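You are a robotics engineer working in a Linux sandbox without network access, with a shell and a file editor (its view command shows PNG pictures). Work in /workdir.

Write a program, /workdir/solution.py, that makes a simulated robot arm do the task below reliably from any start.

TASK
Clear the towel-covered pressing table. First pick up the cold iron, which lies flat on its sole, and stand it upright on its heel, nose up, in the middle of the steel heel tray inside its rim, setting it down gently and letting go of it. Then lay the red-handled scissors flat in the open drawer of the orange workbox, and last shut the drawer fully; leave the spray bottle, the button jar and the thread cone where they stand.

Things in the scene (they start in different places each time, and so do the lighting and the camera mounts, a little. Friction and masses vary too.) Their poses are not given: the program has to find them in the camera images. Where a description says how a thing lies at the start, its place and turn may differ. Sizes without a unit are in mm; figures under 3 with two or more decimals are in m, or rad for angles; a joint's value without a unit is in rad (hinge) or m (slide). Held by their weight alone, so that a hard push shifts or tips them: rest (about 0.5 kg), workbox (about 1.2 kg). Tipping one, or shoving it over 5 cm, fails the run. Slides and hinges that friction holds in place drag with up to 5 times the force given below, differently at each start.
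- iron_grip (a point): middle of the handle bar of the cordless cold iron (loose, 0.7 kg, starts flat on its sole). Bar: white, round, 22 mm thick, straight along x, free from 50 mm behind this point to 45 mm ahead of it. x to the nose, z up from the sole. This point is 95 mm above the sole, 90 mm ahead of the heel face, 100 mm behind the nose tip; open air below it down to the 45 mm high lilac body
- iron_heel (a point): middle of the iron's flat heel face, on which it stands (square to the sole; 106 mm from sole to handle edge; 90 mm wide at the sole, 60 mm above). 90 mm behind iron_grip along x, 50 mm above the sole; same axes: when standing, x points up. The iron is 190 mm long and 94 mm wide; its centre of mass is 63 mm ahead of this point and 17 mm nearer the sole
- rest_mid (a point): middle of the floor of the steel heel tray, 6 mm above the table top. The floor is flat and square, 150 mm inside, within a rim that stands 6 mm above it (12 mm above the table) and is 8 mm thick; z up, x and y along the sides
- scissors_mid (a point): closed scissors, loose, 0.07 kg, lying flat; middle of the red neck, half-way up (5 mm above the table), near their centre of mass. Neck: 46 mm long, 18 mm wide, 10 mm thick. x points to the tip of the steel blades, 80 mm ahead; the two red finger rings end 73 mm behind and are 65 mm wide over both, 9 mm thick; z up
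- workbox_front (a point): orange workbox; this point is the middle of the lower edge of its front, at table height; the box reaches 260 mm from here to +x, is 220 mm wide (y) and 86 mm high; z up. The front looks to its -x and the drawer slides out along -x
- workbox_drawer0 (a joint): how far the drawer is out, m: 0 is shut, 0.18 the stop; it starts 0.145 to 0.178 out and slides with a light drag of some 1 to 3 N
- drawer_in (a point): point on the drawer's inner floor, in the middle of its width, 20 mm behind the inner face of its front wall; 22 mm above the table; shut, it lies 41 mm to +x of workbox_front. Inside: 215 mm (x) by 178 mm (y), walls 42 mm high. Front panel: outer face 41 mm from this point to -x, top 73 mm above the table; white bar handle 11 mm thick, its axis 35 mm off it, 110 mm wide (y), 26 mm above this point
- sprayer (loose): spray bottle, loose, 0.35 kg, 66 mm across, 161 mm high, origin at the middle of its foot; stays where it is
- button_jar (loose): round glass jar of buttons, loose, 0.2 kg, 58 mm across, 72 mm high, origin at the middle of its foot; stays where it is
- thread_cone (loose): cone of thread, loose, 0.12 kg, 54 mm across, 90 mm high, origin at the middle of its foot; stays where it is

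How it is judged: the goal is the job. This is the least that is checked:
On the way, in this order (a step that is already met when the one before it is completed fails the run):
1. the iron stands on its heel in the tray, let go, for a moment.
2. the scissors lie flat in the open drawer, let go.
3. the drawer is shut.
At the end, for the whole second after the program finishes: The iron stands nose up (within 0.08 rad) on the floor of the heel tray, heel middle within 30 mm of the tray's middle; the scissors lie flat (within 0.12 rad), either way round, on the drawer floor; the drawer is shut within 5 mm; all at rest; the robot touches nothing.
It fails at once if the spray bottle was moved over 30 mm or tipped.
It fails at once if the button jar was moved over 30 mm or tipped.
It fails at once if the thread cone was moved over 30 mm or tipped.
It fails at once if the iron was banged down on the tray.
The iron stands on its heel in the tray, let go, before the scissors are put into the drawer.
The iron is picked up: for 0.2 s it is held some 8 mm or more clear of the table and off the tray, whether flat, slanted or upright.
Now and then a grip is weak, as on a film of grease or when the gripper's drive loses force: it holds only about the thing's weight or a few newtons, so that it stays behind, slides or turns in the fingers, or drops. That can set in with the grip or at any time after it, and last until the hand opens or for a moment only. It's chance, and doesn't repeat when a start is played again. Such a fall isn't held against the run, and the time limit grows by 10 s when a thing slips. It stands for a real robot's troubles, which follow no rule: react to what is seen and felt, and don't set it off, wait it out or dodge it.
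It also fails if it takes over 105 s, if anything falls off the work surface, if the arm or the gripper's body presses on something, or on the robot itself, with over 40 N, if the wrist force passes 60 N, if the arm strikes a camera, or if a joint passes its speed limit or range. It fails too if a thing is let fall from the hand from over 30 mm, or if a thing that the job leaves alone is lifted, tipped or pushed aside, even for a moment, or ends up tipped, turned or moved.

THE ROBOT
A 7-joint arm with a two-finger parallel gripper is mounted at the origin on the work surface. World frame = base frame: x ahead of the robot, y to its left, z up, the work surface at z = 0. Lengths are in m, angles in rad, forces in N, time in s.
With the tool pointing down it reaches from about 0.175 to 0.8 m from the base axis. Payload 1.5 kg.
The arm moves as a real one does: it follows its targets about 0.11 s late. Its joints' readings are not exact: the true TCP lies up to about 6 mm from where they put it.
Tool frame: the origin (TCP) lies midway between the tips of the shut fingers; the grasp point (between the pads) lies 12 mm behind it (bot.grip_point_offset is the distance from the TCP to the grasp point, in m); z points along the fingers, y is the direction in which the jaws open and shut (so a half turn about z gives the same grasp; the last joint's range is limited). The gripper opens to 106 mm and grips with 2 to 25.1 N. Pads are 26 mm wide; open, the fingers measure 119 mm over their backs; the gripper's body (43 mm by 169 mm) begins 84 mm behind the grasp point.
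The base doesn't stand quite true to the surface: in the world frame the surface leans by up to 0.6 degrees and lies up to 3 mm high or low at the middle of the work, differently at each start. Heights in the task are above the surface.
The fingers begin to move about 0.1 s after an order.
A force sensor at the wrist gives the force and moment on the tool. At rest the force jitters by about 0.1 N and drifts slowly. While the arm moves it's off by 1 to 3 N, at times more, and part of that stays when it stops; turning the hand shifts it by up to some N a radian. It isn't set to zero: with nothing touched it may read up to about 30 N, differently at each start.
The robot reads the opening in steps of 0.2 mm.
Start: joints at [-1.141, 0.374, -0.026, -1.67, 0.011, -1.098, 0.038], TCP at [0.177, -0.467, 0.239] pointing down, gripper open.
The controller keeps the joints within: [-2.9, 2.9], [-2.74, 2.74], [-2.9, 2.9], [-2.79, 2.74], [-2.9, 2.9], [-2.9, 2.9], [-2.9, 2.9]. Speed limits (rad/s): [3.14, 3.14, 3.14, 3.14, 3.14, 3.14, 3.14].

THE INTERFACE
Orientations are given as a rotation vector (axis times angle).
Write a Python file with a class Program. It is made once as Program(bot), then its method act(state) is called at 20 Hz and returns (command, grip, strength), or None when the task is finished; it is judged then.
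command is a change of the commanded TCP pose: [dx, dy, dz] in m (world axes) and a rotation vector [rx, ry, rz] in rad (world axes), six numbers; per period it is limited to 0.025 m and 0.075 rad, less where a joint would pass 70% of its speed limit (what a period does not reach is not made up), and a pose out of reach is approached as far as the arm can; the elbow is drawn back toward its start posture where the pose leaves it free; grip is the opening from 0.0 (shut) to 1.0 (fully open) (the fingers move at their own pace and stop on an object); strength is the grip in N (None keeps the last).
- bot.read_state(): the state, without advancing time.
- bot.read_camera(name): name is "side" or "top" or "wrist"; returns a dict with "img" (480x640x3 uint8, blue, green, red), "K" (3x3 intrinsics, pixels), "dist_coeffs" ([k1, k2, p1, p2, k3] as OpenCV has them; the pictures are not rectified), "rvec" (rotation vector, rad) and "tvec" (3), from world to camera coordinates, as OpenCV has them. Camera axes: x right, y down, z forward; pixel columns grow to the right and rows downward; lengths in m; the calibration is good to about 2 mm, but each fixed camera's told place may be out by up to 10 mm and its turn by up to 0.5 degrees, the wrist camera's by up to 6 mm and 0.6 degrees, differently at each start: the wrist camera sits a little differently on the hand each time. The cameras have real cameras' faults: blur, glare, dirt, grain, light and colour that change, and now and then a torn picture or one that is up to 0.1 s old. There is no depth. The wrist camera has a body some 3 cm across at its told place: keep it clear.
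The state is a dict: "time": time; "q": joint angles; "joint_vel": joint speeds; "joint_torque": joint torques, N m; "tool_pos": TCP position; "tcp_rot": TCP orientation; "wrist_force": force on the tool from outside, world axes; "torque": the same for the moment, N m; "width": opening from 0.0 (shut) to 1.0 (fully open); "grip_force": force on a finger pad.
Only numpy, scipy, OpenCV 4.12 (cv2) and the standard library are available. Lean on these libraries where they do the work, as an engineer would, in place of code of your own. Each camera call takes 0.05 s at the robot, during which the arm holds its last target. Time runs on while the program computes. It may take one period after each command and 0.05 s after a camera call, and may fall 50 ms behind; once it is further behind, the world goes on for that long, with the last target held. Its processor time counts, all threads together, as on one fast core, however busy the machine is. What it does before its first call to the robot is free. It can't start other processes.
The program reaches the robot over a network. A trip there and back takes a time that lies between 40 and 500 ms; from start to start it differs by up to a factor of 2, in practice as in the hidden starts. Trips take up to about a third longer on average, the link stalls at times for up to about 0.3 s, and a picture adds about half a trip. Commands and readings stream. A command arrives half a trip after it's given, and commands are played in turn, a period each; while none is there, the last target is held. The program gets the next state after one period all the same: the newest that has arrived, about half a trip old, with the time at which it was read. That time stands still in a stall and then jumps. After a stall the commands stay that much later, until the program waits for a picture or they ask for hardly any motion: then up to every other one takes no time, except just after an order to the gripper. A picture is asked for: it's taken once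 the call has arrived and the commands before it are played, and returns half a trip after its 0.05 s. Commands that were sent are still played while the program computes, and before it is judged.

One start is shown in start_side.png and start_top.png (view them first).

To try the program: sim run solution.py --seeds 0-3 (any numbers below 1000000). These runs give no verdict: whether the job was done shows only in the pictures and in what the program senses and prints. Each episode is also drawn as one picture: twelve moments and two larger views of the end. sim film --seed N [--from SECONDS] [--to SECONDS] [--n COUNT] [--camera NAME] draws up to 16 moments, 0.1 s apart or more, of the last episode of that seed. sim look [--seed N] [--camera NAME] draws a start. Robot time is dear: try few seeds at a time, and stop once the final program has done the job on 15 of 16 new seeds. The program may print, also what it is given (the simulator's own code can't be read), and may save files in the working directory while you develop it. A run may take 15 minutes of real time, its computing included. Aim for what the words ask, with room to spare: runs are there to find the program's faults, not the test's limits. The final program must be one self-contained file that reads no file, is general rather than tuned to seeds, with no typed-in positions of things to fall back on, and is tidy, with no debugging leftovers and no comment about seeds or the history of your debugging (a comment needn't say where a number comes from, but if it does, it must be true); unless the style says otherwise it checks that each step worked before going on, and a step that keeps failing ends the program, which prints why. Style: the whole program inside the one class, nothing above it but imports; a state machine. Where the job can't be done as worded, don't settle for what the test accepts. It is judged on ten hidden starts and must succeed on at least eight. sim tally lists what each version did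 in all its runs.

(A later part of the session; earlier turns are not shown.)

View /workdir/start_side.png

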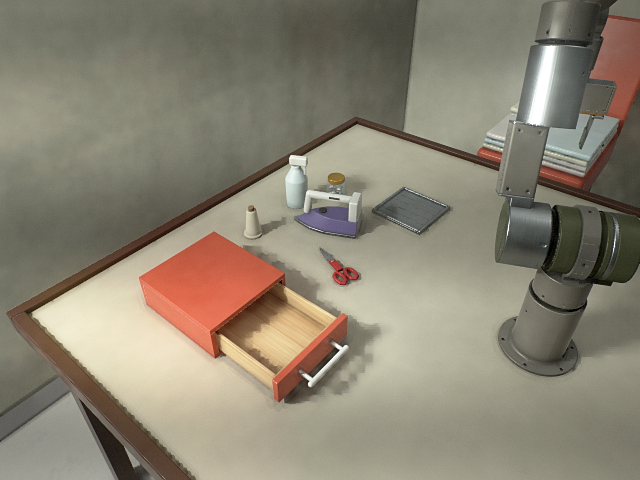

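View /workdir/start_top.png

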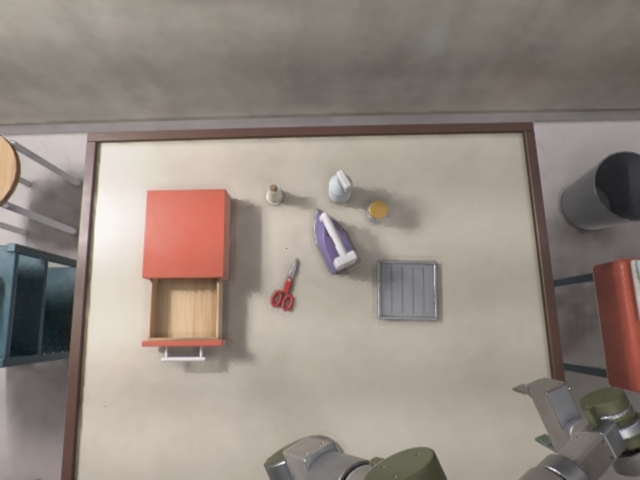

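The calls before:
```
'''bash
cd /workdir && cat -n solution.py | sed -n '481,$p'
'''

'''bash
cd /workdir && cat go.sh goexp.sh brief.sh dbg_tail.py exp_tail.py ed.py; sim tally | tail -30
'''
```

```text
   481	        T = self.pose(self.iron[:3, 3], yaw)
   482	        if pitch > self.UPRIGHT / 2:
   483	            return [self.body(T, (0.05, 0), 0.045, 0.05), self.body(T, (0.08, 0), 0.015, 0.106)]
   484	        return [self.body(T @ self.pose((0.07, 0, 0)), (0.025, 0.045), 0.005, 0.15),
   485	                self.body(T @ self.pose((0.04, 0, 0)), (0.05, 0.015), 0.005, 0.2)]
   486	
   487	    def distance(self, body, points):
   488	        """Signed distance of points from an obstacle."""
   489	        beyond = np.abs(self.apply(np.linalg.inv(body.T), points)[:, :2]) - body.half
   490	        aside = np.hypot(*np.maximum(beyond, 0).T) + np.minimum(beyond.max(axis=1), 0) - body.radius
   491	        above = points[:, 2] - body.height
   492	        return np.hypot(np.maximum(aside, 0), np.maximum(above, 0)) + np.minimum(np.maximum(aside, above), 0)
   493	
   494	    def crowding(self, bodies, poses, points, wanted):
   495	        """By how much points, carried through poses, come nearer to obstacles than wanted."""
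   496	        swept = np.vstack([self.apply(T, points) for T in poses])
   497	        return sum(max(0, wanted - self.distance(body, swept).min()) for body in bodies)
   498	
   499	    def hand_hull(self, gap):
   500	        """Points on the fingers, carriages, body, camera and wrist, in the tool frame."""
   501	        half = 500 * gap
   502	        points = [*product((-13, 0, 13), (-half - 8, half + 8), (-15, -35, -55, -75)),
   503	                  *product((-17, 17), (-half - 30, half + 30), (-84,)),
   504	                  *product((-22, 22), np.linspace(-85, 85, 7), (-95, -135, -170)),
   505	                  *product((-40, 0, 40), (-40, 0, 40), (-220,)),
   506	                  *product((-60, 0, 60), (-80, 0, 80), (-270, -340))]
   507	        camera = 1000 * np.linalg.inv(self.told_mount)[:3, 3]
   508	        return np.vstack([points, camera + list(product((-17, 17), repeat=3))]) / 1000
   509	
   510	    def overreach(self, poses):
   511	        """By how much the wrist leaves the shell around the shoulder where the arm moves well."""
   512	        reach = [np.linalg.norm(self.apply(T, np.array([0, 0, -0.314])) - (0, 0, 0.287)) for T in poses]
   513	        return max(0, max(reach) - 0.8, 0.33 - min(reach))
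   514	
   515	    @staticmethod
   516	    def iron_angles(T):
   517	        """Heading and pitch of the iron; both stay defined when it stands."""
   518	        yaw = np.arctan2(-T[0, 1], T[1, 1])
   519	        return yaw, np.arctan2(-T[2, 0], T[2, 2])
   520	
   521	    def iron_at(self, edge, yaw, pitch):
   522	        """The iron with the middle of its heel edge at a point."""
   523	        return self.pose(edge, yaw, pitch) @ self.pose(-self.HEEL_EDGE)
   524	
   525	    def iron_grasp(self, lean):
   526	        """The tool on the handle, in the iron's frame, leaning toward the nose."""
   527	        return self.pose(self.PIN, pitch=lean) @ self.FINGERS_DOWN @ self.pose((0, 0, self.BAR_DEPTH))
   528	
   529	    def rolling(self, iron, end_pitch, swivel):
   530	        """Tool poses that roll the gripped iron on its heel edge while the hand's lean grows by `swivel`."""
   531	        yaw, pitch = self.iron_angles(iron)
   532	        edge = self.apply(iron, self.HEEL_EDGE)
   533	        from_pin = np.linalg.inv(iron @ self.pose(self.PIN)) @ self.target
   534	        return [self.iron_at(edge, yaw, pitch + share * (end_pitch - pitch))
   535	                @ self.pose(self.PIN, pitch=share * swivel) @ from_pin for share in np.linspace(0, 1, 9)[1:]]
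   536	
   537	    def iron_over_tray(self, heading, pitch, clearance):
   538	        edge = self.tray[:3, 3] + (0.056 * np.cos(heading), 0.056 * np.sin(heading), clearance)
   539	        return self.iron_at(edge, heading, pitch)
   540	
   541	    def plan_iron(self):
   542	        """Choose the hand's leans on the handle, the heading at the tray and the route there.
   543	
   544	        A good lean at the tray keeps the elbow high; headings across the table suit the wrist."""
   545	        bodies = self.bystanders + self.box_bodies()
   546	        hand = self.hand_hull(0.062)
   547	        back = self.pose((0, 0, -0.07))
   548	
   549	        def picking(lean):
   550	            tools = [self.iron @ self.iron_grasp(lean), self.iron @ self.iron_grasp(lean) @ back]
   551	            return self.crowding(bodies, tools, hand, 0.02) + self.overreach(tools) - 0.01 * lean
   552	
   553	        def placing(option):
   554	            lean, heading = option
   555	            tools = [self.iron_over_tray(heading, pitch, clearance) @ self.iron_grasp(lean)
   556	                     for pitch, clearance in ((self.LANDING, self.CARRY_CLEARANCE), (self.UPRIGHT, 0))]
   557	            tools.append(tools[-1] @ back)
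   558	            skew = abs(self.wrap(heading - self.yaw_of(self.tray), np.pi / 2))
   559	            return self.crowding(bodies, tools, hand, 0.02) + self.overreach(tools) + 0.03 * skew - 0.01 * lean
   560	
   561	        carry_lean, heading = min(product((0.65, 0.57, 0.5), np.arange(-1.9, -0.9, 0.05)), key=placing)
   562	        standing = self.iron_angles(self.iron)[1] < self.HANGING
   563	        pick_lean = carry_lean if standing else min((0.45, 0.3, 0.15, 0, -0.15, -0.3), key=picking)
   564	        return SimpleNamespace(pick_lean=pick_lean, carry_lean=carry_lean, heading=heading,
   565	                               route=self.iron_route(bodies, self.iron_grasp(carry_lean), heading))
   566	
   567	    def iron_route(self, bodies, grasp, heading):
   568	        """The hanging iron's poses on a low curve around whatever stands in the way."""
   569	        points = np.vstack([self.IRON_HULL, self.apply(grasp, self.hand_hull(0.022))])
   570	        yaw = self.iron_angles(self.iron)[0]
   571	        edge = self.apply(self.iron, self.HEEL_EDGE)
   572	        end = self.apply(self.iron_over_tray(heading, 0, self.CARRY_CLEARANCE), self.HEEL_EDGE)
   573	        backward = np.array([-np.cos(yaw), -np.sin(yaw), 0])
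   574	        u = np.linspace(0, 1, 16)
   575	        curve = np.array([(1 - u) ** 3, 3 * u * (1 - u) ** 2, 3 * u ** 2 * (1 - u), u ** 3]).T
   576	        pitches = np.interp(u, (0.6, 1), (self.HANGING, self.LANDING))
   577	        options = []
   578	        for early, detour, delay, rise in product((0, 0.08, 0.16), (0, 0.08, 0.16), (0, 0.35), (0, 0.07)):
   579	            start = edge + (0, 0, self.CARRY_CLEARANCE + rise)
   580	            knots = (start, start + (early * backward if early else (end - start) / 3),
   581	                     (start + 2 * end) / 3 + (-detour, 0, rise / 3), end)
   582	            yaws = np.interp(u, (delay, 1), (yaw, yaw + self.wrap(heading - yaw)))
   583	            route = [self.iron_at(*place) for place in zip(curve @ knots, yaws, pitches)]
   584	            cost = (self.crowding(bodies, route, points, 0.02) + self.overreach([T @ grasp for T in route])
   585	                    + 0.02 * (early + detour) + 0.002 * delay + 0.25 * rise)
   586	            options.append((cost, route))
   587	        return min(options, key=lambda option: option[0])[1]
   588	
   589	    def way_out(self):
   590	        """The sideways shift that takes scissors lying close to the box well clear of it."""
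   591	        plan = self.apply(self.scissors, self.SCISSORS_PLAN)
   592	        if not self.scissors_on_table() or min(self.distance(b, plan).min() for b in self.box_bodies()) > 0.03:
   593	            return np.zeros(3)
   594	        across = self.apply(np.linalg.inv(self.case), plan)[:, 1]
   595	        side = np.sign(across.mean())
   596	        return side * (0.11 + 0.035 - min(side * across)) * self.case[:3, 1]
   597	
   598	    def plan_scissors(self):
   599	        """Choose a grasp, as upright as the neighbours allow.
   600	
   601	        Returns the scissors' pose in the hand, the width gripped, and whether they are trapped."""
   602	        box = self.box_bodies() if self.scissors_on_table() else self.box_bodies()[:2]
   603	        bodies = self.bystanders + box + self.iron_bodies()
   604	        level = self.pose(self.scissors[:3, 3], self.yaw_of(self.scissors))
   605	        options = []
   606	        for rank, (x, y, turn, width) in enumerate(self.SCISSORS_GRIPS[:None if self.way_out().any() else 1]):
   607	            hand = self.hand_hull(width + 0.017)
   608	            place = self.apply(level, np.array([x, y, 0]))
   609	            yaw = self.wrap(self.yaw_of(level) + turn, np.pi)
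   610	            for pitch, roll in product((0, -0.15, 0.15, -0.3, 0.3), (0, -0.08, 0.08, -0.16, 0.16)):
   611	                grasp = (self.pose(place, yaw, pitch, roll) @ self.FINGERS_DOWN
   612	                         @ self.pose((0, 0, 0.005 - 0.012 * abs(pitch) - (width / 2 + 0.012) * abs(roll))))
   613	                path = [self.lifted(grasp, height) for height in (0, 0.03, 0.06)]
   614	                cost = (self.crowding(bodies, path, hand, 0.007) + self.overreach(path)
   615	                        + 0.01 * abs(pitch) + 0.03 * abs(roll) + 0.002 * (rank > 0) + 0.001 * rank)
   616	                options.append((cost, rank, grasp, width))
   617	        _, rank, grasp, width = min(options, key=lambda option: option[0])
   618	        covered = self.scissors_on_table() and self.crowding(box, [level], self.SCISSORS_PLAN, 0.006) > 0
   619	        return np.linalg.inv(grasp) @ self.scissors, width, covered or rank > 0
   620	
   621	    def scissors_place(self):
   622	        """The pose on the drawer's floor with the most room all round."""
   623	        room = np.array([self.drawer_out() + 0.013 - 0.021, 0.178])
   624	        now = self.yaw_of(np.linalg.inv(self.drawer) @ self.target @ self.held)
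   625	        hand_yaw = self.yaw_of(np.linalg.inv(self.drawer) @ self.target)
   626	        options = []
   627	        for yaw in np.arange(-1.55, 1.6, 0.05):
   628	            T = self.pose(yaw=now - hand_yaw + yaw)
   629	            plan = self.apply(T, self.SCISSORS_PLAN)[:, :2]
   630	            T[:2, 3] = (0.021 + room[0] / 2, 0) - (plan.max(axis=0) + plan.min(axis=0)) / 2
   631	            T[2, 3] = self.DRAWER_FLOOR + 0.005
   632	            options.append((min(room - np.ptp(plan, axis=0)) - 0.003 * abs(yaw - hand_yaw), T))
   633	        return self.drawer @ max(options, key=lambda option: option[0])[1]
   634	
   635	    def scissors_route(self):
   636	        """Up, over and to a hover above the drawer, as low as the things on the way allow."""
   637	        start, place = self.target @ self.held, self.scissors_place()
   638	        bodies = self.bystanders + self.box_bodies() + self.iron_bodies()
   639	        points = np.vstack([self.apply(np.linalg.inv(self.held), self.hand_hull(0.018)), self.SCISSORS_PLAN])
   640	        for height in np.arange(0.105, self.TRAVEL_HEIGHT, 0.02):
   641	            a, b = (self.lifted(T, height - T[2, 3]) for T in (start, place))
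   642	            route = [self.between(a, b, u) for u in np.linspace(0, 1, 12)]
   643	            if self.crowding(bodies, route, points, 0.015) == 0:
   644	                break
   645	        return route + [self.lifted(place, 0.07)]
   646	
   647	    # -------------------------------------------------------------------- motion
   648	
   649	    def tool(self):
   650	        return self.nudge(self.state["tool_pos"], self.state["tcp_rot"])
   651	
   652	    def gap(self):
   653	        return self.state["width"] * self.FULL_GAP
   654	
   655	    def set_gap(self, gap):
   656	        self.opening = gap / self.FULL_GAP
   657	
   658	    def step_to(self, T):
   659	        turn = Rotation.from_matrix(T[:3, :3] @ self.target[:3, :3].T).as_rotvec()
   660	        command = np.r_[T[:3, 3] - self.target[:3, 3], turn]
   661	        self.target = T
   662	        return command
   663	
   664	    def wait(self, seconds):
   665	        for _ in range(round(seconds / self.PERIOD)):
   666	            yield np.zeros(6)
   667	
   668	    def wait_for(self, condition, seconds):
   669	        start = self.state["time"]
   670	        while not condition() and self.state["time"] - start < seconds:
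   671	            yield np.zeros(6)
   672	
   673	    def come_to_rest(self):
   674	        """Wait until fresh readings show that the arm has played its commands and stands still."""
   675	        start, last, still = self.state["time"], self.state, 0
   676	        while still < 2 and self.state["time"] - start < 1.5:
   677	            yield np.zeros(6)
   678	            if self.state["time"] > last["time"]:
   679	                arrived = (np.linalg.norm(self.state["tool_pos"] - self.target[:3, 3]) < 0.002
   680	                           and self.angle_between(self.tool(), self.target) < 0.01)
   681	                late = self.state["time"] - start > 0.7
   682	                moved = np.abs(np.subtract(self.state["q"], last["q"])).max()
   683	                still = still + 1 if (arrived or late) and moved < 0.003 else 0
   684	                last = self.state
   685	
   686	    def follow(self, poses, speed, turn_rate, limit=BUMP_FORCE, settle=True, holding=False):
   687	        """Run the tool smoothly through poses. False if it met a force or lost its load."""
   688	        poses = [self.target] + list(poses)
   689	        times = np.cumsum([0] + [1e-6 + max(np.linalg.norm((b - a)[:3, 3]) / speed,
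   690	                                            self.angle_between(a, b) / turn_rate)
   691	                                 for a, b in zip(poses, poses[1:])])
   692	        ramp = np.hanning(12)[1:-1]
   693	        pace = np.convolve(np.ones(int(np.ceil(times[-1] / self.PERIOD))), ramp)
   694	        rest = np.median(self.forces, axis=0)
   695	        for index in np.interp(np.cumsum(pace) / pace.sum() * times[-1], times, range(len(poses))):
   696	            if min(np.linalg.norm(force - rest) for force in list(self.forces)[-2:]) > limit:
   697	                yield from self.back_off(self.tool())
   698	                return False
   699	            if holding and self.gap() < 0.012:
   700	                yield from self.come_to_rest()
   701	                return False
   702	            i = min(int(index), len(poses) - 2)
   703	            yield self.step_to(self.between(poses[i], poses[i + 1], index - i))
   704	        if settle:
   705	            yield from self.come_to_rest()
   706	        return True
   707	
   708	    def back_off(self, T):
   709	        """Take back the commands that ran ahead of a contact."""
   710	        start = self.target
   711	        count = 1 + int(np.linalg.norm((T - start)[:3, 3]) / 0.01 + self.angle_between(T, start) / 0.04)
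   712	        for k in range(count):
   713	            yield self.step_to(self.between(start, T, (k + 1) / count))
   714	        yield from self.come_to_rest()
   715	
   716	    def move(self, T, speed=0.35, turn_rate=1.1, limit=BUMP_FORCE, settle=True):
< truncated lines 237-408 >
...ys in sections for y in ys]
   889	            parts += [self.solid(slab((11.7, -3.3, (0, 3)), (11.6, -48, (0, 3))), 1),
   890	                      self.solid(slab((12.4, -1, (3, 6.5)), (12.8, -100, (3, 10.8))), 1),
   891	                      self.solid(slab((18, -76, (0, 36)), (18, -100, (0, 36))), np.nan)]
   892	        return parts
   893	
   894	    # -------------------------------------------------------------------- vision
   895	
   896	    def take_view(self, name):
   897	        """Undistorted, white-balanced picture with its pinhole camera."""
   898	        shot = self.bot.read_camera(name)
   899	        K = np.asarray(shot["K"], float)
   900	        if name not in self.lens_maps:
   901	            self.lens_maps[name] = cv2.initUndistortRectifyMap(
   902	                K, np.asarray(shot["dist_coeffs"], float), None, K, (640, 480), cv2.CV_16SC2)
   903	        img = cv2.remap(shot["img"], *self.lens_maps[name], cv2.INTER_LINEAR,
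   904	                        borderMode=cv2.BORDER_REPLICATE)
   905	        img = cv2.GaussianBlur(img.astype(np.float32), (0, 0), 0.9)
   906	        sample = img[160::8, 80:560:8].reshape(-1, 3)
   907	        tint = np.ptp(sample, axis=1) / (sample.mean(axis=1) + 1)
   908	        img /= np.median(sample[tint <= np.quantile(tint, 0.5)], axis=0) + 1
   909	        view = SimpleNamespace(name=name, K=K, img=img, maps={}, hidden=[], tool=None,
   910	                               T=self.nudge(np.ravel(shot["tvec"]), np.ravel(shot["rvec"])))
   911	        if name == "wrist":
   912	            if self.told_mount is None:
   913	                self.told_mount = view.T @ self.tool()
   914	            view.tool = np.linalg.inv(view.T) @ self.told_mount
   915	            view.T = self.mount_fix @ view.T
   916	            view.hidden = [(part, view.tool) for part in self.hand_parts()]
   917	        return view
   918	
   919	    def colour_map(self, view, colour):
   920	        """How much each pixel has of a colour, whatever its brightness."""
   921	        if colour not in view.maps:
   922	            # Close up, the tray's shiny rim has colour fringes, which blurring cancels.
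   923	            fringed = colour == "blue" and view.name == "wrist"
   924	            b, g, r = cv2.split(cv2.GaussianBlur(view.img, (0, 0), 2.5) if fringed else view.img)
   925	            light = (b + g + r) / 3 + 0.12
   926	            view.maps[colour] = {
   927	                "red": lambda: (r - g - np.abs(g - b)) / light,
   928	                "lilac": lambda: (b - g + np.minimum(r - g, b - g)) / light,
   929	                "blue": lambda: (4 if fringed else 2) * (b - (r + g) / 2) / light,
   930	                "gold": lambda: (np.minimum(r, g) - b) / light,
   931	                "orange": lambda: (r - g - np.abs(g - b)) / (r + 0.01),
   932	                "dark": lambda: -np.log(light)}[colour]()
   933	        return view.maps[colour]
   934	
   935	    def edge_field(self, view, colour):
   936	        """Colour gradient at half size, its length squashed to below 1."""
   937	        if (colour, "edges") not in view.maps:
   938	            small = cv2.pyrDown(self.colour_map(view, colour))
   939	            gx, gy = (cv2.Sobel(small, -1, *d, scale=1 / 8) for d in ((1, 0), (0, 1)))
   940	            size = cv2.magnitude(gx, gy)
   941	            size += max(self.FAINT_EDGE, 2 * float(np.median(size[::4, ::4])))
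   942	            view.maps[colour, "edges"] = cv2.merge([gx / size, gy / size])
   943	        return view.maps[colour, "edges"]
   944	
   945	    @staticmethod
   946	    def sample(image, pixels):
   947	        return cv2.remap(image, np.ascontiguousarray(pixels, np.float32), None, cv2.INTER_LINEAR)
   948	
   949	    def project(self, view, T, points):
   950	        p = self.apply(view.T @ T, points) @ view.K.T
   951	        return p[:, :2] / np.maximum(p[:, 2:], 0.01)
   952	
   953	    def outline(self, view, shape, poses, spacing):
   954	        """Visible colour borders: model points, their group, pixels, normals toward the colour."""
   955	        parts = [(part, T, k) for k, T in enumerate(poses) for part in shape.groups[k]]
   956	        rows = []
   957	        for index, (part, T, k) in enumerate(parts):
   958	            if np.isnan(part.paint):
   959	                continue
   960	            pixels = self.project(view, T, part.corners)
   961	            hull = cv2.convexHull(pixels.astype(np.float32), returnPoints=False).ravel()
   962	            after = np.roll(hull, -1)
   963	            sides = pixels[after] - pixels[hull]
   964	            lengths = np.hypot(*sides.T) + 1e-9
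   965	            ends = np.cumsum(lengths)
   966	            along = np.arange(spacing / 2, ends[-1], max(spacing, ends[-1] / 200))
   967	            i = np.searchsorted(ends, along)
   968	            share = ((ends[i] - along) / lengths[i])[:, None]
   969	            points = share * part.corners[hull[i]] + (1 - share) * part.corners[after[i]]
   970	            inward = sides[i, ::-1] * (-1, 1) / lengths[i, None]
   971	            rows.append(np.c_[points, self.project(view, T, points), inward,
   972	                              np.tile((k, index), (len(i), 1))])
   973	        rows = np.vstack(rows)
   974	        rows = rows[np.all((rows[:, 3:5] > 4) & (rows[:, 3:5] < (635, 475)), axis=1)]
   975	        probes = np.vstack([rows[:, 3:5] + rows[:, 5:7], rows[:, 3:5] - 2 * rows[:, 5:7]])
   976	        rays = np.c_[probes, np.ones(len(probes))] @ np.linalg.inv(view.K).T
   977	        parts += [(part, T, None) for part, T in view.hidden]
   978	        depths = []
   979	        for part, T, _ in parts:
   980	            to_camera = view.T @ T
   981	            normals = part.planes[:, :3] @ to_camera[:3, :3].T
   982	            slope = normals @ rays.T
   983	            reach = (normals @ to_camera[:3, 3] - part.planes[:, 3])[:, None] / (slope + 1e-12)
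   984	            enter = np.where(slope < 0, reach, 0).max(axis=0)
   985	            depths.append(np.where(enter < np.where(slope > 0, reach, 9).min(axis=0), enter, 10))
   986	        first = np.argmin(depths + [np.full(len(rays), 9.0)], axis=0).reshape(2, -1)
   987	        paint = np.array([np.nan if k is None else part.paint for part, _, k in parts] + [0.0])[first]
   988	        step = paint[0] - paint[1]
   989	        keep = (first[0] == rows[:, 8]) & (np.abs(step) == 1)
   990	        rows = rows[keep]
   991	        return SimpleNamespace(points=rows[:, :3], group=rows[:, 7], pixels=rows[:, 3:5],
   992	                               normals=rows[:, 5:7] * step[keep, None])
   993	
   994	    def best_shift(self, view, shape, poses, reach):
   995	        """Slide the outline over the picture: (match from 0 to 1, shift in pixels)."""
   996	        line = self.outline(view, shape, poses, 4 if view.name == "wrist" else 3)
   997	        if len(line.pixels) < 12:
   998	            return 0.0, np.zeros(2)
   999	        steps = np.arange(-reach, reach + 1, 2.0)
  1000	        shifts = np.stack(np.meshgrid(steps, steps), axis=-1).reshape(-1, 2)
  1001	        field = self.sample(self.edge_field(view, shape.colour), (line.pixels + shifts[:, None]) / 2)
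  1002	        match = np.einsum("snk,nk->s", field, line.normals) / (len(line.pixels) + 6)
  1003	        return match.max(), shifts[match.argmax()]
  1004	
  1005	    def fit(self, view, shape, poses_of, start, spread, reach):
  1006	        """Fit pose parameters to the picture's colour borders, searching `reach` pixels around.
  1007	
  1008	        Returns the parameters and the share of the outline that lies on a border."""
  1009	        start, spread = np.array(start, float), np.array(spread, float)
  1010	        params, share = start, 0.0
  1011	        shift = self.best_shift(view, shape, poses_of(start), reach)[1]
  1012	        colour = self.colour_map(view, shape.colour)
  1013	        for span in (6, 4, 3, 3):
  1014	            line = self.outline(view, shape, poses_of(params), 3)
  1015	            if len(line.pixels) < 20:
  1016	                return params, 0.0
  1017	            steps = np.arange(-span - 2.0, span + 3)
  1018	            centres = line.pixels + shift
  1019	            profile = self.sample(colour, centres[:, None] + steps[:, None] * line.normals[:, None])
  1020	            slope = (profile[:, 2:] - profile[:, :-2]) / 2
  1021	            peak = slope[:, 1:-1].argmax(axis=1) + 1
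  1022	            before, top, after = (slope[np.arange(len(peak)), peak + d] for d in (-1, 0, 1))
  1023	            offset = steps[peak + 1] + (after - before) / (2 * (2 * top - before - after) + 1e-9)
  1024	            found = (top > max(0.3 * np.median(top), self.FAINT_EDGE / 2)) & (top >= np.maximum(before, after))
  1025	            targets = centres + np.where(found, offset, 0)[:, None] * line.normals
  1026	
  1027	            def misses(p):
  1028	                pixels = np.empty_like(targets)
  1029	                for k, T in enumerate(poses_of(p)):
  1030	                    pixels[line.group == k] = self.project(view, T, line.points[line.group == k])
  1031	                return np.sum((pixels - targets) * line.normals, axis=1)
  1032	
  1033	            weights = found * 1.0
  1034	            for scale in (span, span / 3):
  1035	                params = least_squares(lambda p: np.r_[misses(p) * weights / 2, (p - start) / spread],
  1036	                                       params, x_scale=spread, method="lm", ftol=1e-3).x
  1037	                weights = found / np.hypot(1, misses(params) / scale)
  1038	            share = np.mean(found & (np.abs(misses(params)) < 1.5))
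  1039	            shift = 0
  1040	        return params, share
  1041	
  1042	    def blob_places(self, views, colour, radius, height, taken, count, half_width=0.54):
  1043	        """Places on the table where the views agree on a blob of a colour, best first."""
  1044	        xs, ys = np.arange(0.2, 0.86, 0.005), np.arange(-half_width, half_width, 0.005)
  1045	        grid = np.stack(np.meshgrid(xs, ys, [height], indexing="ij"), axis=-1).reshape(-1, 3)
  1046	        total = 0
  1047	        for view in views:
  1048	            sigma = 0.6 * radius * view.K[0, 0] / self.apply(view.T, grid.mean(axis=0))[2]
  1049	            shrink = max(1, int(sigma / 2))
  1050	            amount = np.maximum(self.colour_map(view, colour), 0)
  1051	            for body in taken:
  1052	                around = np.array([(np.cos(a), np.sin(a)) for a in np.arange(0.5, 12) * np.pi / 6])
  1053	                plan = np.sign(around) * body.half + around * (body.radius + (0.02 if view.name == "side" else 0.006))
  1054	                corners = np.array([(x, y, z) for x, y in plan for z in (0, body.height)])
  1055	                hull = cv2.convexHull(self.project(view, body.T, corners).astype(np.int32))
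  1056	                cv2.fillConvexPoly(amount, hull, 0)
  1057	            small = cv2.resize(amount, None, fx=1 / shrink, fy=1 / shrink, interpolation=cv2.INTER_AREA)
  1058	            blobs = (cv2.GaussianBlur(small, (0, 0), sigma / shrink)
  1059	                     - cv2.GaussianBlur(small, (0, 0), 2 * sigma / shrink))
  1060	            pixels = (self.project(view, np.eye(4), grid) + 0.5) / shrink - 0.5
  1061	            blobs = self.sample(blobs, pixels.reshape(len(xs), len(ys), 2))
  1062	            if view.name == "side":
  1063	                blobs = 0.6 * cv2.dilate(blobs, np.ones((9, 9)))
  1064	            total = total + np.sqrt(np.maximum(blobs, 0)).ravel()
  1065	        for body in taken:
  1066	            total[self.distance(body, grid * (1, 1, 0)) < 0.015] = 0
  1067	        places = []
  1068	        for _ in range(count):
  1069	            places.append(grid[total.argmax()])
  1070	            total[np.linalg.norm(grid - places[-1], axis=1) < 2 * radius] = 0
  1071	        return places
  1072	
  1073	    def search(self, views, name, guesses, reach=14):
  1074	        """The guess (a list of poses) that best matches the fixed views, refitted, and its match."""
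  1075	        shape = self.shapes[name]
  1076	        first = [self.best_shift(views[0], shape, poses, reach)[0] for poses in guesses]
  1077	        results = []
  1078	        for i in np.argsort(first)[-4:]:
  1079	            for view, trust in zip(views, (0.1, 0)):
  1080	                poses = self.refit(view, name, guesses[i], reach, 0.03, 0.3)[0]
  1081	                top, side = (self.best_shift(v, shape, poses, 6)[0] for v in views)
  1082	                results.append((max(0.8 * top, (2 * top + side) / 3) + trust, poses))
  1083	        return max(results, key=lambda result: result[0])
  1084	
  1085	    def search_iron(self, views, taken, pitches):
  1086	        guesses = []
  1087	        for pitch in pitches:
  1088	            centre = np.array([-0.015, 0, -0.06])
  1089	            level = self.apply(self.iron_at((0, 0, 0), 0, pitch), centre)[2]
  1090	            place = self.blob_places(views, "lilac", 0.05, level, taken, 1, 0.64)[0]
  1091	            guesses += [[self.pose(place, k * np.pi / 12, pitch) @ self.pose(-centre)] for k in range(24)]
  1092	        match, (iron,) = self.search(views, "iron", guesses)
  1093	        return match, iron
  1094	
  1095	    def search_scissors(self, views, floors):
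  1096	        """The scissors' pose on one of these levels; None if they are not in sight."""
  1097	        results = []
  1098	        for floor in floors:
  1099	            for view in views:
  1100	                view.hidden = [] if floor else self.box_parts()
  1101	            places = self.blob_places(views, "red", 0.03, floor + 0.005, self.box_bodies()[:2], 3)
  1102	            inside = [self.distance(self.box_bodies()[-1], place[None])[0] < 0 for place in places]
  1103	            guesses = [[self.pose(place, k * np.pi / 9) @ self.pose((0.035, 0, 0))]
  1104	                       for place, in_drawer in zip(places, inside) if in_drawer or not floor for k in range(18)]
  1105	            if guesses:
  1106	                results.append(self.search(views, "scissors", guesses))
  1107	        match, (scissors,) = max(results, key=lambda result: result[0])
  1108	        return scissors if match > self.GOOD_MATCH else None
  1109	
  1110	    def refit(self, view, name, poses, reach, place, turn, height=1e-4, lean=1e-4):
  1111	        """Refit a thing's pose (and how far the drawer is out), given each one's uncertainty."""
  1112	        def poses_of(p):
  1113	            moved = self.moved(poses, p[:3], p[3:6])
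  1114	            if len(p) > 6:
  1115	                moved[1][:3, 3] += p[6] * moved[1][:3, 0]
  1116	            return moved
  1117	
  1118	        spread = [place, place, height, lean, lean, turn] + [0.02] * (len(poses) - 1)
  1119	        params, share = self.fit(view, self.shapes[name], poses_of, np.zeros(len(spread)), spread, reach)
  1120	        return poses_of(params), share
```

```text
#!/bin/bash
# usage: go.sh seeds [-v]
cd /workdir; mkdir -p runs; cat solution.py dbg_tail.py > dbg.py
sim run dbg.py --seeds $1 > last.txt 2>&1
python3 - "$2" <<'P'
import re,os,sys
seed=None
for l in open('last.txt'):
    m=re.match(r'seed (\d+):',l)
    if m: seed=m[1]
    m=re.search(r'tag (\d+)',l)
    if m:
        for e in('pkl','txt'):
            if os.path.exists(f'runs/{m[1]}.{e}'): os.replace(f'runs/{m[1]}.{e}',f'runs/s{seed}.{e}')
        if sys.argv[1]: print(open(f'runs/s{seed}.txt').read().replace('array','').replace('np.float64',''),end='')
    elif 'printed:' not in l: print(l.replace('(forces smoothed over 0.04 s; joint_speed as a share of its limit)',''),end='')
P
#!/bin/bash
# usage: go.sh seeds [-v]
cd /workdir; mkdir -p runs; cat solution.py dbg_tail.py exp_tail.py > dbg.py
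sim run dbg.py --seeds $1 > last.txt 2>&1
python3 - "$2" <<'P'
import re,os,sys
seed=None
for l in open('last.txt'):
    m=re.match(r'seed (\d+):',l)
    if m: seed=m[1]
    m=re.search(r'tag (\d+)',l)
    if m:
        for e in('pkl','txt'):
            if os.path.exists(f'runs/{m[1]}.{e}'): os.replace(f'runs/{m[1]}.{e}',f'runs/s{seed}.{e}')
        if sys.argv[1]: print(open(f'runs/s{seed}.txt').read().replace('array','').replace('np.float64',''),end='')
    elif 'printed:' not in l: print(l.replace('(forces smoothed over 0.04 s; joint_speed as a share of its limit)',''),end='')
P
grep -E -e "^seed.*(ran|stop)" -e peaks -e SETBACK -e plan -e "heel in" -e "scissors in" -e moved -e Done -e Giving -e Error -e Traceback -e None -e "File" -e "held iron"


import pickle, time, os
Base = Program
class Program(Base):
    def __init__(s, bot):
        s.log=[]; s.shots=[]; s.ev=[]; s.lastphase=None
        class B:
            def read_state(_): return bot.read_state()
            def read_camera(_, n):
                c=bot.read_camera(n); s.shots.append(dict(name=n,shot=dict(c),st=s.state,phase=s.phase,fits=[],fix=s.mount_fix)); return c
        super().__init__(B())
        s.tag=None
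    def fit(s, view, shape, poses_of, start, spread, reach):
        p,sh=super().fit(view, shape, poses_of, start, spread, reach)
        if view.name=='wrist':
            T=poses_of(p); s.shots[-1]['fits'].append(dict(colour=shape.colour,poses=T,start=poses_of(np.array(start,float)),share=sh,px=s.outline(view,shape,T,3).pixels,n=len(shape.groups)))
        return p,sh
    def note(s,*a): s.ev.append(' '.join([f"{s.state['time']:.1f}"]+[str(x) for x in a]))
    def measure(s,name,*a,**k):
        n=len(s.shots); r=super().measure(name,*a,**k)
        s.note(' measure',name,[round(float(x['fits'][-1]['share']),2) for x in s.shots[n:]], None if r is None else ((r[0][:3,3]*1000).round(1),np.round(s.iron_angles(r[0]),3), round(np.linalg.norm((r[0]-r[-1])[:3,3])*1000,1)))
        return r
    def measure_held(s,name,*a):
        n=len(s.shots); r=super().measure_held(name,*a)
        s.note(' held',name,[round(float(max(f['share'] for f in x['fits'])),2) for x in s.shots[n:]], None if r is None else ((r[:3,3]*1000).round(1),Rotation.from_matrix(r[:3,:3]@s.FINGERS_DOWN[:3,:3]).as_rotvec().round(3)),'gap %.1f'%(s.gap()*1000))
        return r
    def touch(s,*a):
        f=np.median(s.forces,axis=0); r=yield from super().touch(*a)
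        s.note(' touch',r,(s.tool()[:3,3]*1000).round(1),'dF',(np.median(s.forces,axis=0)-f).round(1)); return r
    def plan_iron(s):
        r=super().plan_iron(); g=s.iron_grasp(r.carry_lean); s.note(' plan heading %.2f trayyaw %.2f leans %.2f %.2f z %.3f'%(r.heading,s.yaw_of(s.tray),r.pick_lean,r.carry_lean,s.apply(r.route[0],s.HEEL_EDGE)[2]),'clear',[round(min(s.distance(b,s.apply(T,np.vstack([s.IRON_HULL,s.apply(g,s.hand_hull(.04))]))).min() for T in r.route)*1000) for b in s.bystanders+s.box_bodies()],[b.T[:2,3].round(2) for b in s.bystanders]); return r
    def measure_slit(s):
        r=super().measure_slit(); s.note(' slit %.1f'%(r*1000)); return r
    def check_drawer(s):
        r=yield from super().check_drawer()
        c=s.case; m=s.measure('box',[s.case,s.drawer])
        if m: s.note(' box moved',((m[0]-c)[:3,3]*1000).round(1))
        return r
    def iron_is_placed(s):
        if s.iron[2,0]>.7: s.note(' heel in tray',(s.apply(np.linalg.inv(s.tray)@s.iron,np.array([-.09,0,-.045]))*1000).round(1),'tilt %.3f'%np.arccos(s.iron[2,0]))
        return super().iron_is_placed()
    def scissors_are_placed(s):
        T=np.linalg.inv(s.drawer)@s.scissors;e=s.apply(T,s.SCISSORS_PLAN)*1000; s.note(' scissors in drawer',e.min(0).round(),e.max(0).round(),'tilt %.3f'%np.arccos(T[2,2]))
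        return super().scissors_are_placed()
    def plan_scissors(s):
        r=super().plan_scissors(); s.note(' sciplan',Rotation.from_matrix(r[0][:3,:3]@s.FINGERS_DOWN[:3,:3]).as_rotvec().round(2),r[1:],s.way_out().round(3)); return r
    def setback(s,t,n):
        s.note('SETBACK',t,'->',n); return super().setback(t,n)
    def dump(s):
        pickle.dump(dict(log=s.log,shots=s.shots,ev=s.ev),open(f'runs/{s.tag}.tmp','wb')); os.replace(f'runs/{s.tag}.tmp',f'runs/{s.tag}.pkl')
    def act(s,st):
        if s.tag is None: s.tag=str(time.time_ns()); print('tag',s.tag)
        try: r=super().act(st)
        except Exception:
            s.dump(); raise
        s.log.append((dict(st),s.target[:3,3].copy(),s.phase,s.opening,s.strength))
        if s.phase!=s.lastphase:
            s.lastphase=s.phase; s.note(s.phase)
        if len(s.ev)>getattr(s,'nev',0):
            open(f'runs/{s.tag}.txt','w').write('\n'.join(s.ev)+'\n'); s.nev=len(s.ev)
            for x in s.shots:
                if 'img' in x['shot']:
                    x['file']=f"runs/{s.tag}_{id(x)}.npy"; np.save(x['file'],x['shot']['img']); x['shot']={k:v for k,v in x['shot'].items() if k!='img'}
            s.dump()
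        if r is None: s.dump()
        return r

Base2=Program
class Program(Base2):
    def measure_tray(s):
        yield from s.inspect_drawer()
        return 'shut_drawer'
    def shut_drawer(s):
        pushing=lambda out:s.case @ s.pose((-out - 0.053, 0, 0.034)) @ s.FINGERS_DOWN
        s.set_gap(.04);out=s.drawer_out()
        for g in GAPS:
            st=pushing(out+.018)
            yield from s.follow([s.lifted(st,.11),st],.25,1.1,10)
            yield from s.move(pushing(g if g<.05 else out-.045),.09 if out>.05 else .02);out=g
            if g>.05: break
            s.note('left %.1f'%(1000*(np.linalg.inv(s.tool())@pushing(0))[0,3]))
            yield from s.move(s.target@s.pose((-.02,0,0)),.1,settle=False)
            yield from s.look_at(s.case@s.pose((-.005,0,0)),s.yaw_of(s.case));s.measure_slit();s.measure_slit()
        return 'done'
GAPS=[.1]
import re
class Ed:
    def __init__(s): s.s=open('solution.py').read()
    def rep(s,a,b):
        assert s.s.count(a)==1,(s.s.count(a),a); s.s=s.s.replace(a,b)
    def meth(s,name,new):
        m=re.search(r'^(    @staticmethod\n)?    def %s\(.*?(?=^    (def |@|# ---|[A-Z_]+ =)|\Z)'%name,s.s,re.S|re.M); assert m,name
        s.s=s.s[:m.start()]+(new.strip('\n')+'\n\n' if new else '')+s.s[m.end():]
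    def save(s): open('solution.py','w').write(s.s.rstrip('\n')+'\n')
version 1, probe.py: 2 runs, on seeds 0-1; peak wrist force 1 N, highest fall 0 mm, largest shift of a thing to be left alone 0 mm
version 2, probe2.py: 24 runs, on seeds 0-23; peak wrist force 0 N, highest fall 0 mm, largest shift of a thing to be left alone 0 mm
version 3, dbg.py: 1 runs, on seeds 0; peak wrist force 30 N, highest fall 2 mm, largest shift of a thing to be left alone 0 mm
version 4, dbg.py: 1 runs, on seeds 0; peak wrist force 18 N, highest fall 0 mm, largest shift of a thing to be left alone 0 mm
version 5, dbg.py: 1 runs, on seeds 22; peak wrist force 17 N, highest fall 0 mm, largest shift of a thing to be left alone 0 mm
version 6, dbg.py: 3 runs, on seeds 1-3; peak wrist force 13 N, highest fall 0 mm, largest shift of a thing to be left alone 0 mm
version 7, dbg.py: 2 runs, on seeds 1-2; peak wrist force 6 N, highest fall 0 mm, largest shift of a thing to be left alone 0 mm
version 8, dbg.py: 12 runs, on seeds 30-41; peak wrist force 6 N, highest fall 0 mm, largest shift of a thing to be left alone 0 mm
version 9, dbg.py: 8 runs, on seeds 5,7-8,10-11,14,18,20; peak wrist force 16 N, highest fall 0 mm, largest shift of a thing to be left alone 0 mm
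version 10, dbg.py: 4 runs, on seeds 34,105,137,153; peak wrist force 23 N, highest fall 1 mm, largest shift of a thing to be left alone 0 mm
The program as it stands hasn't run.
```

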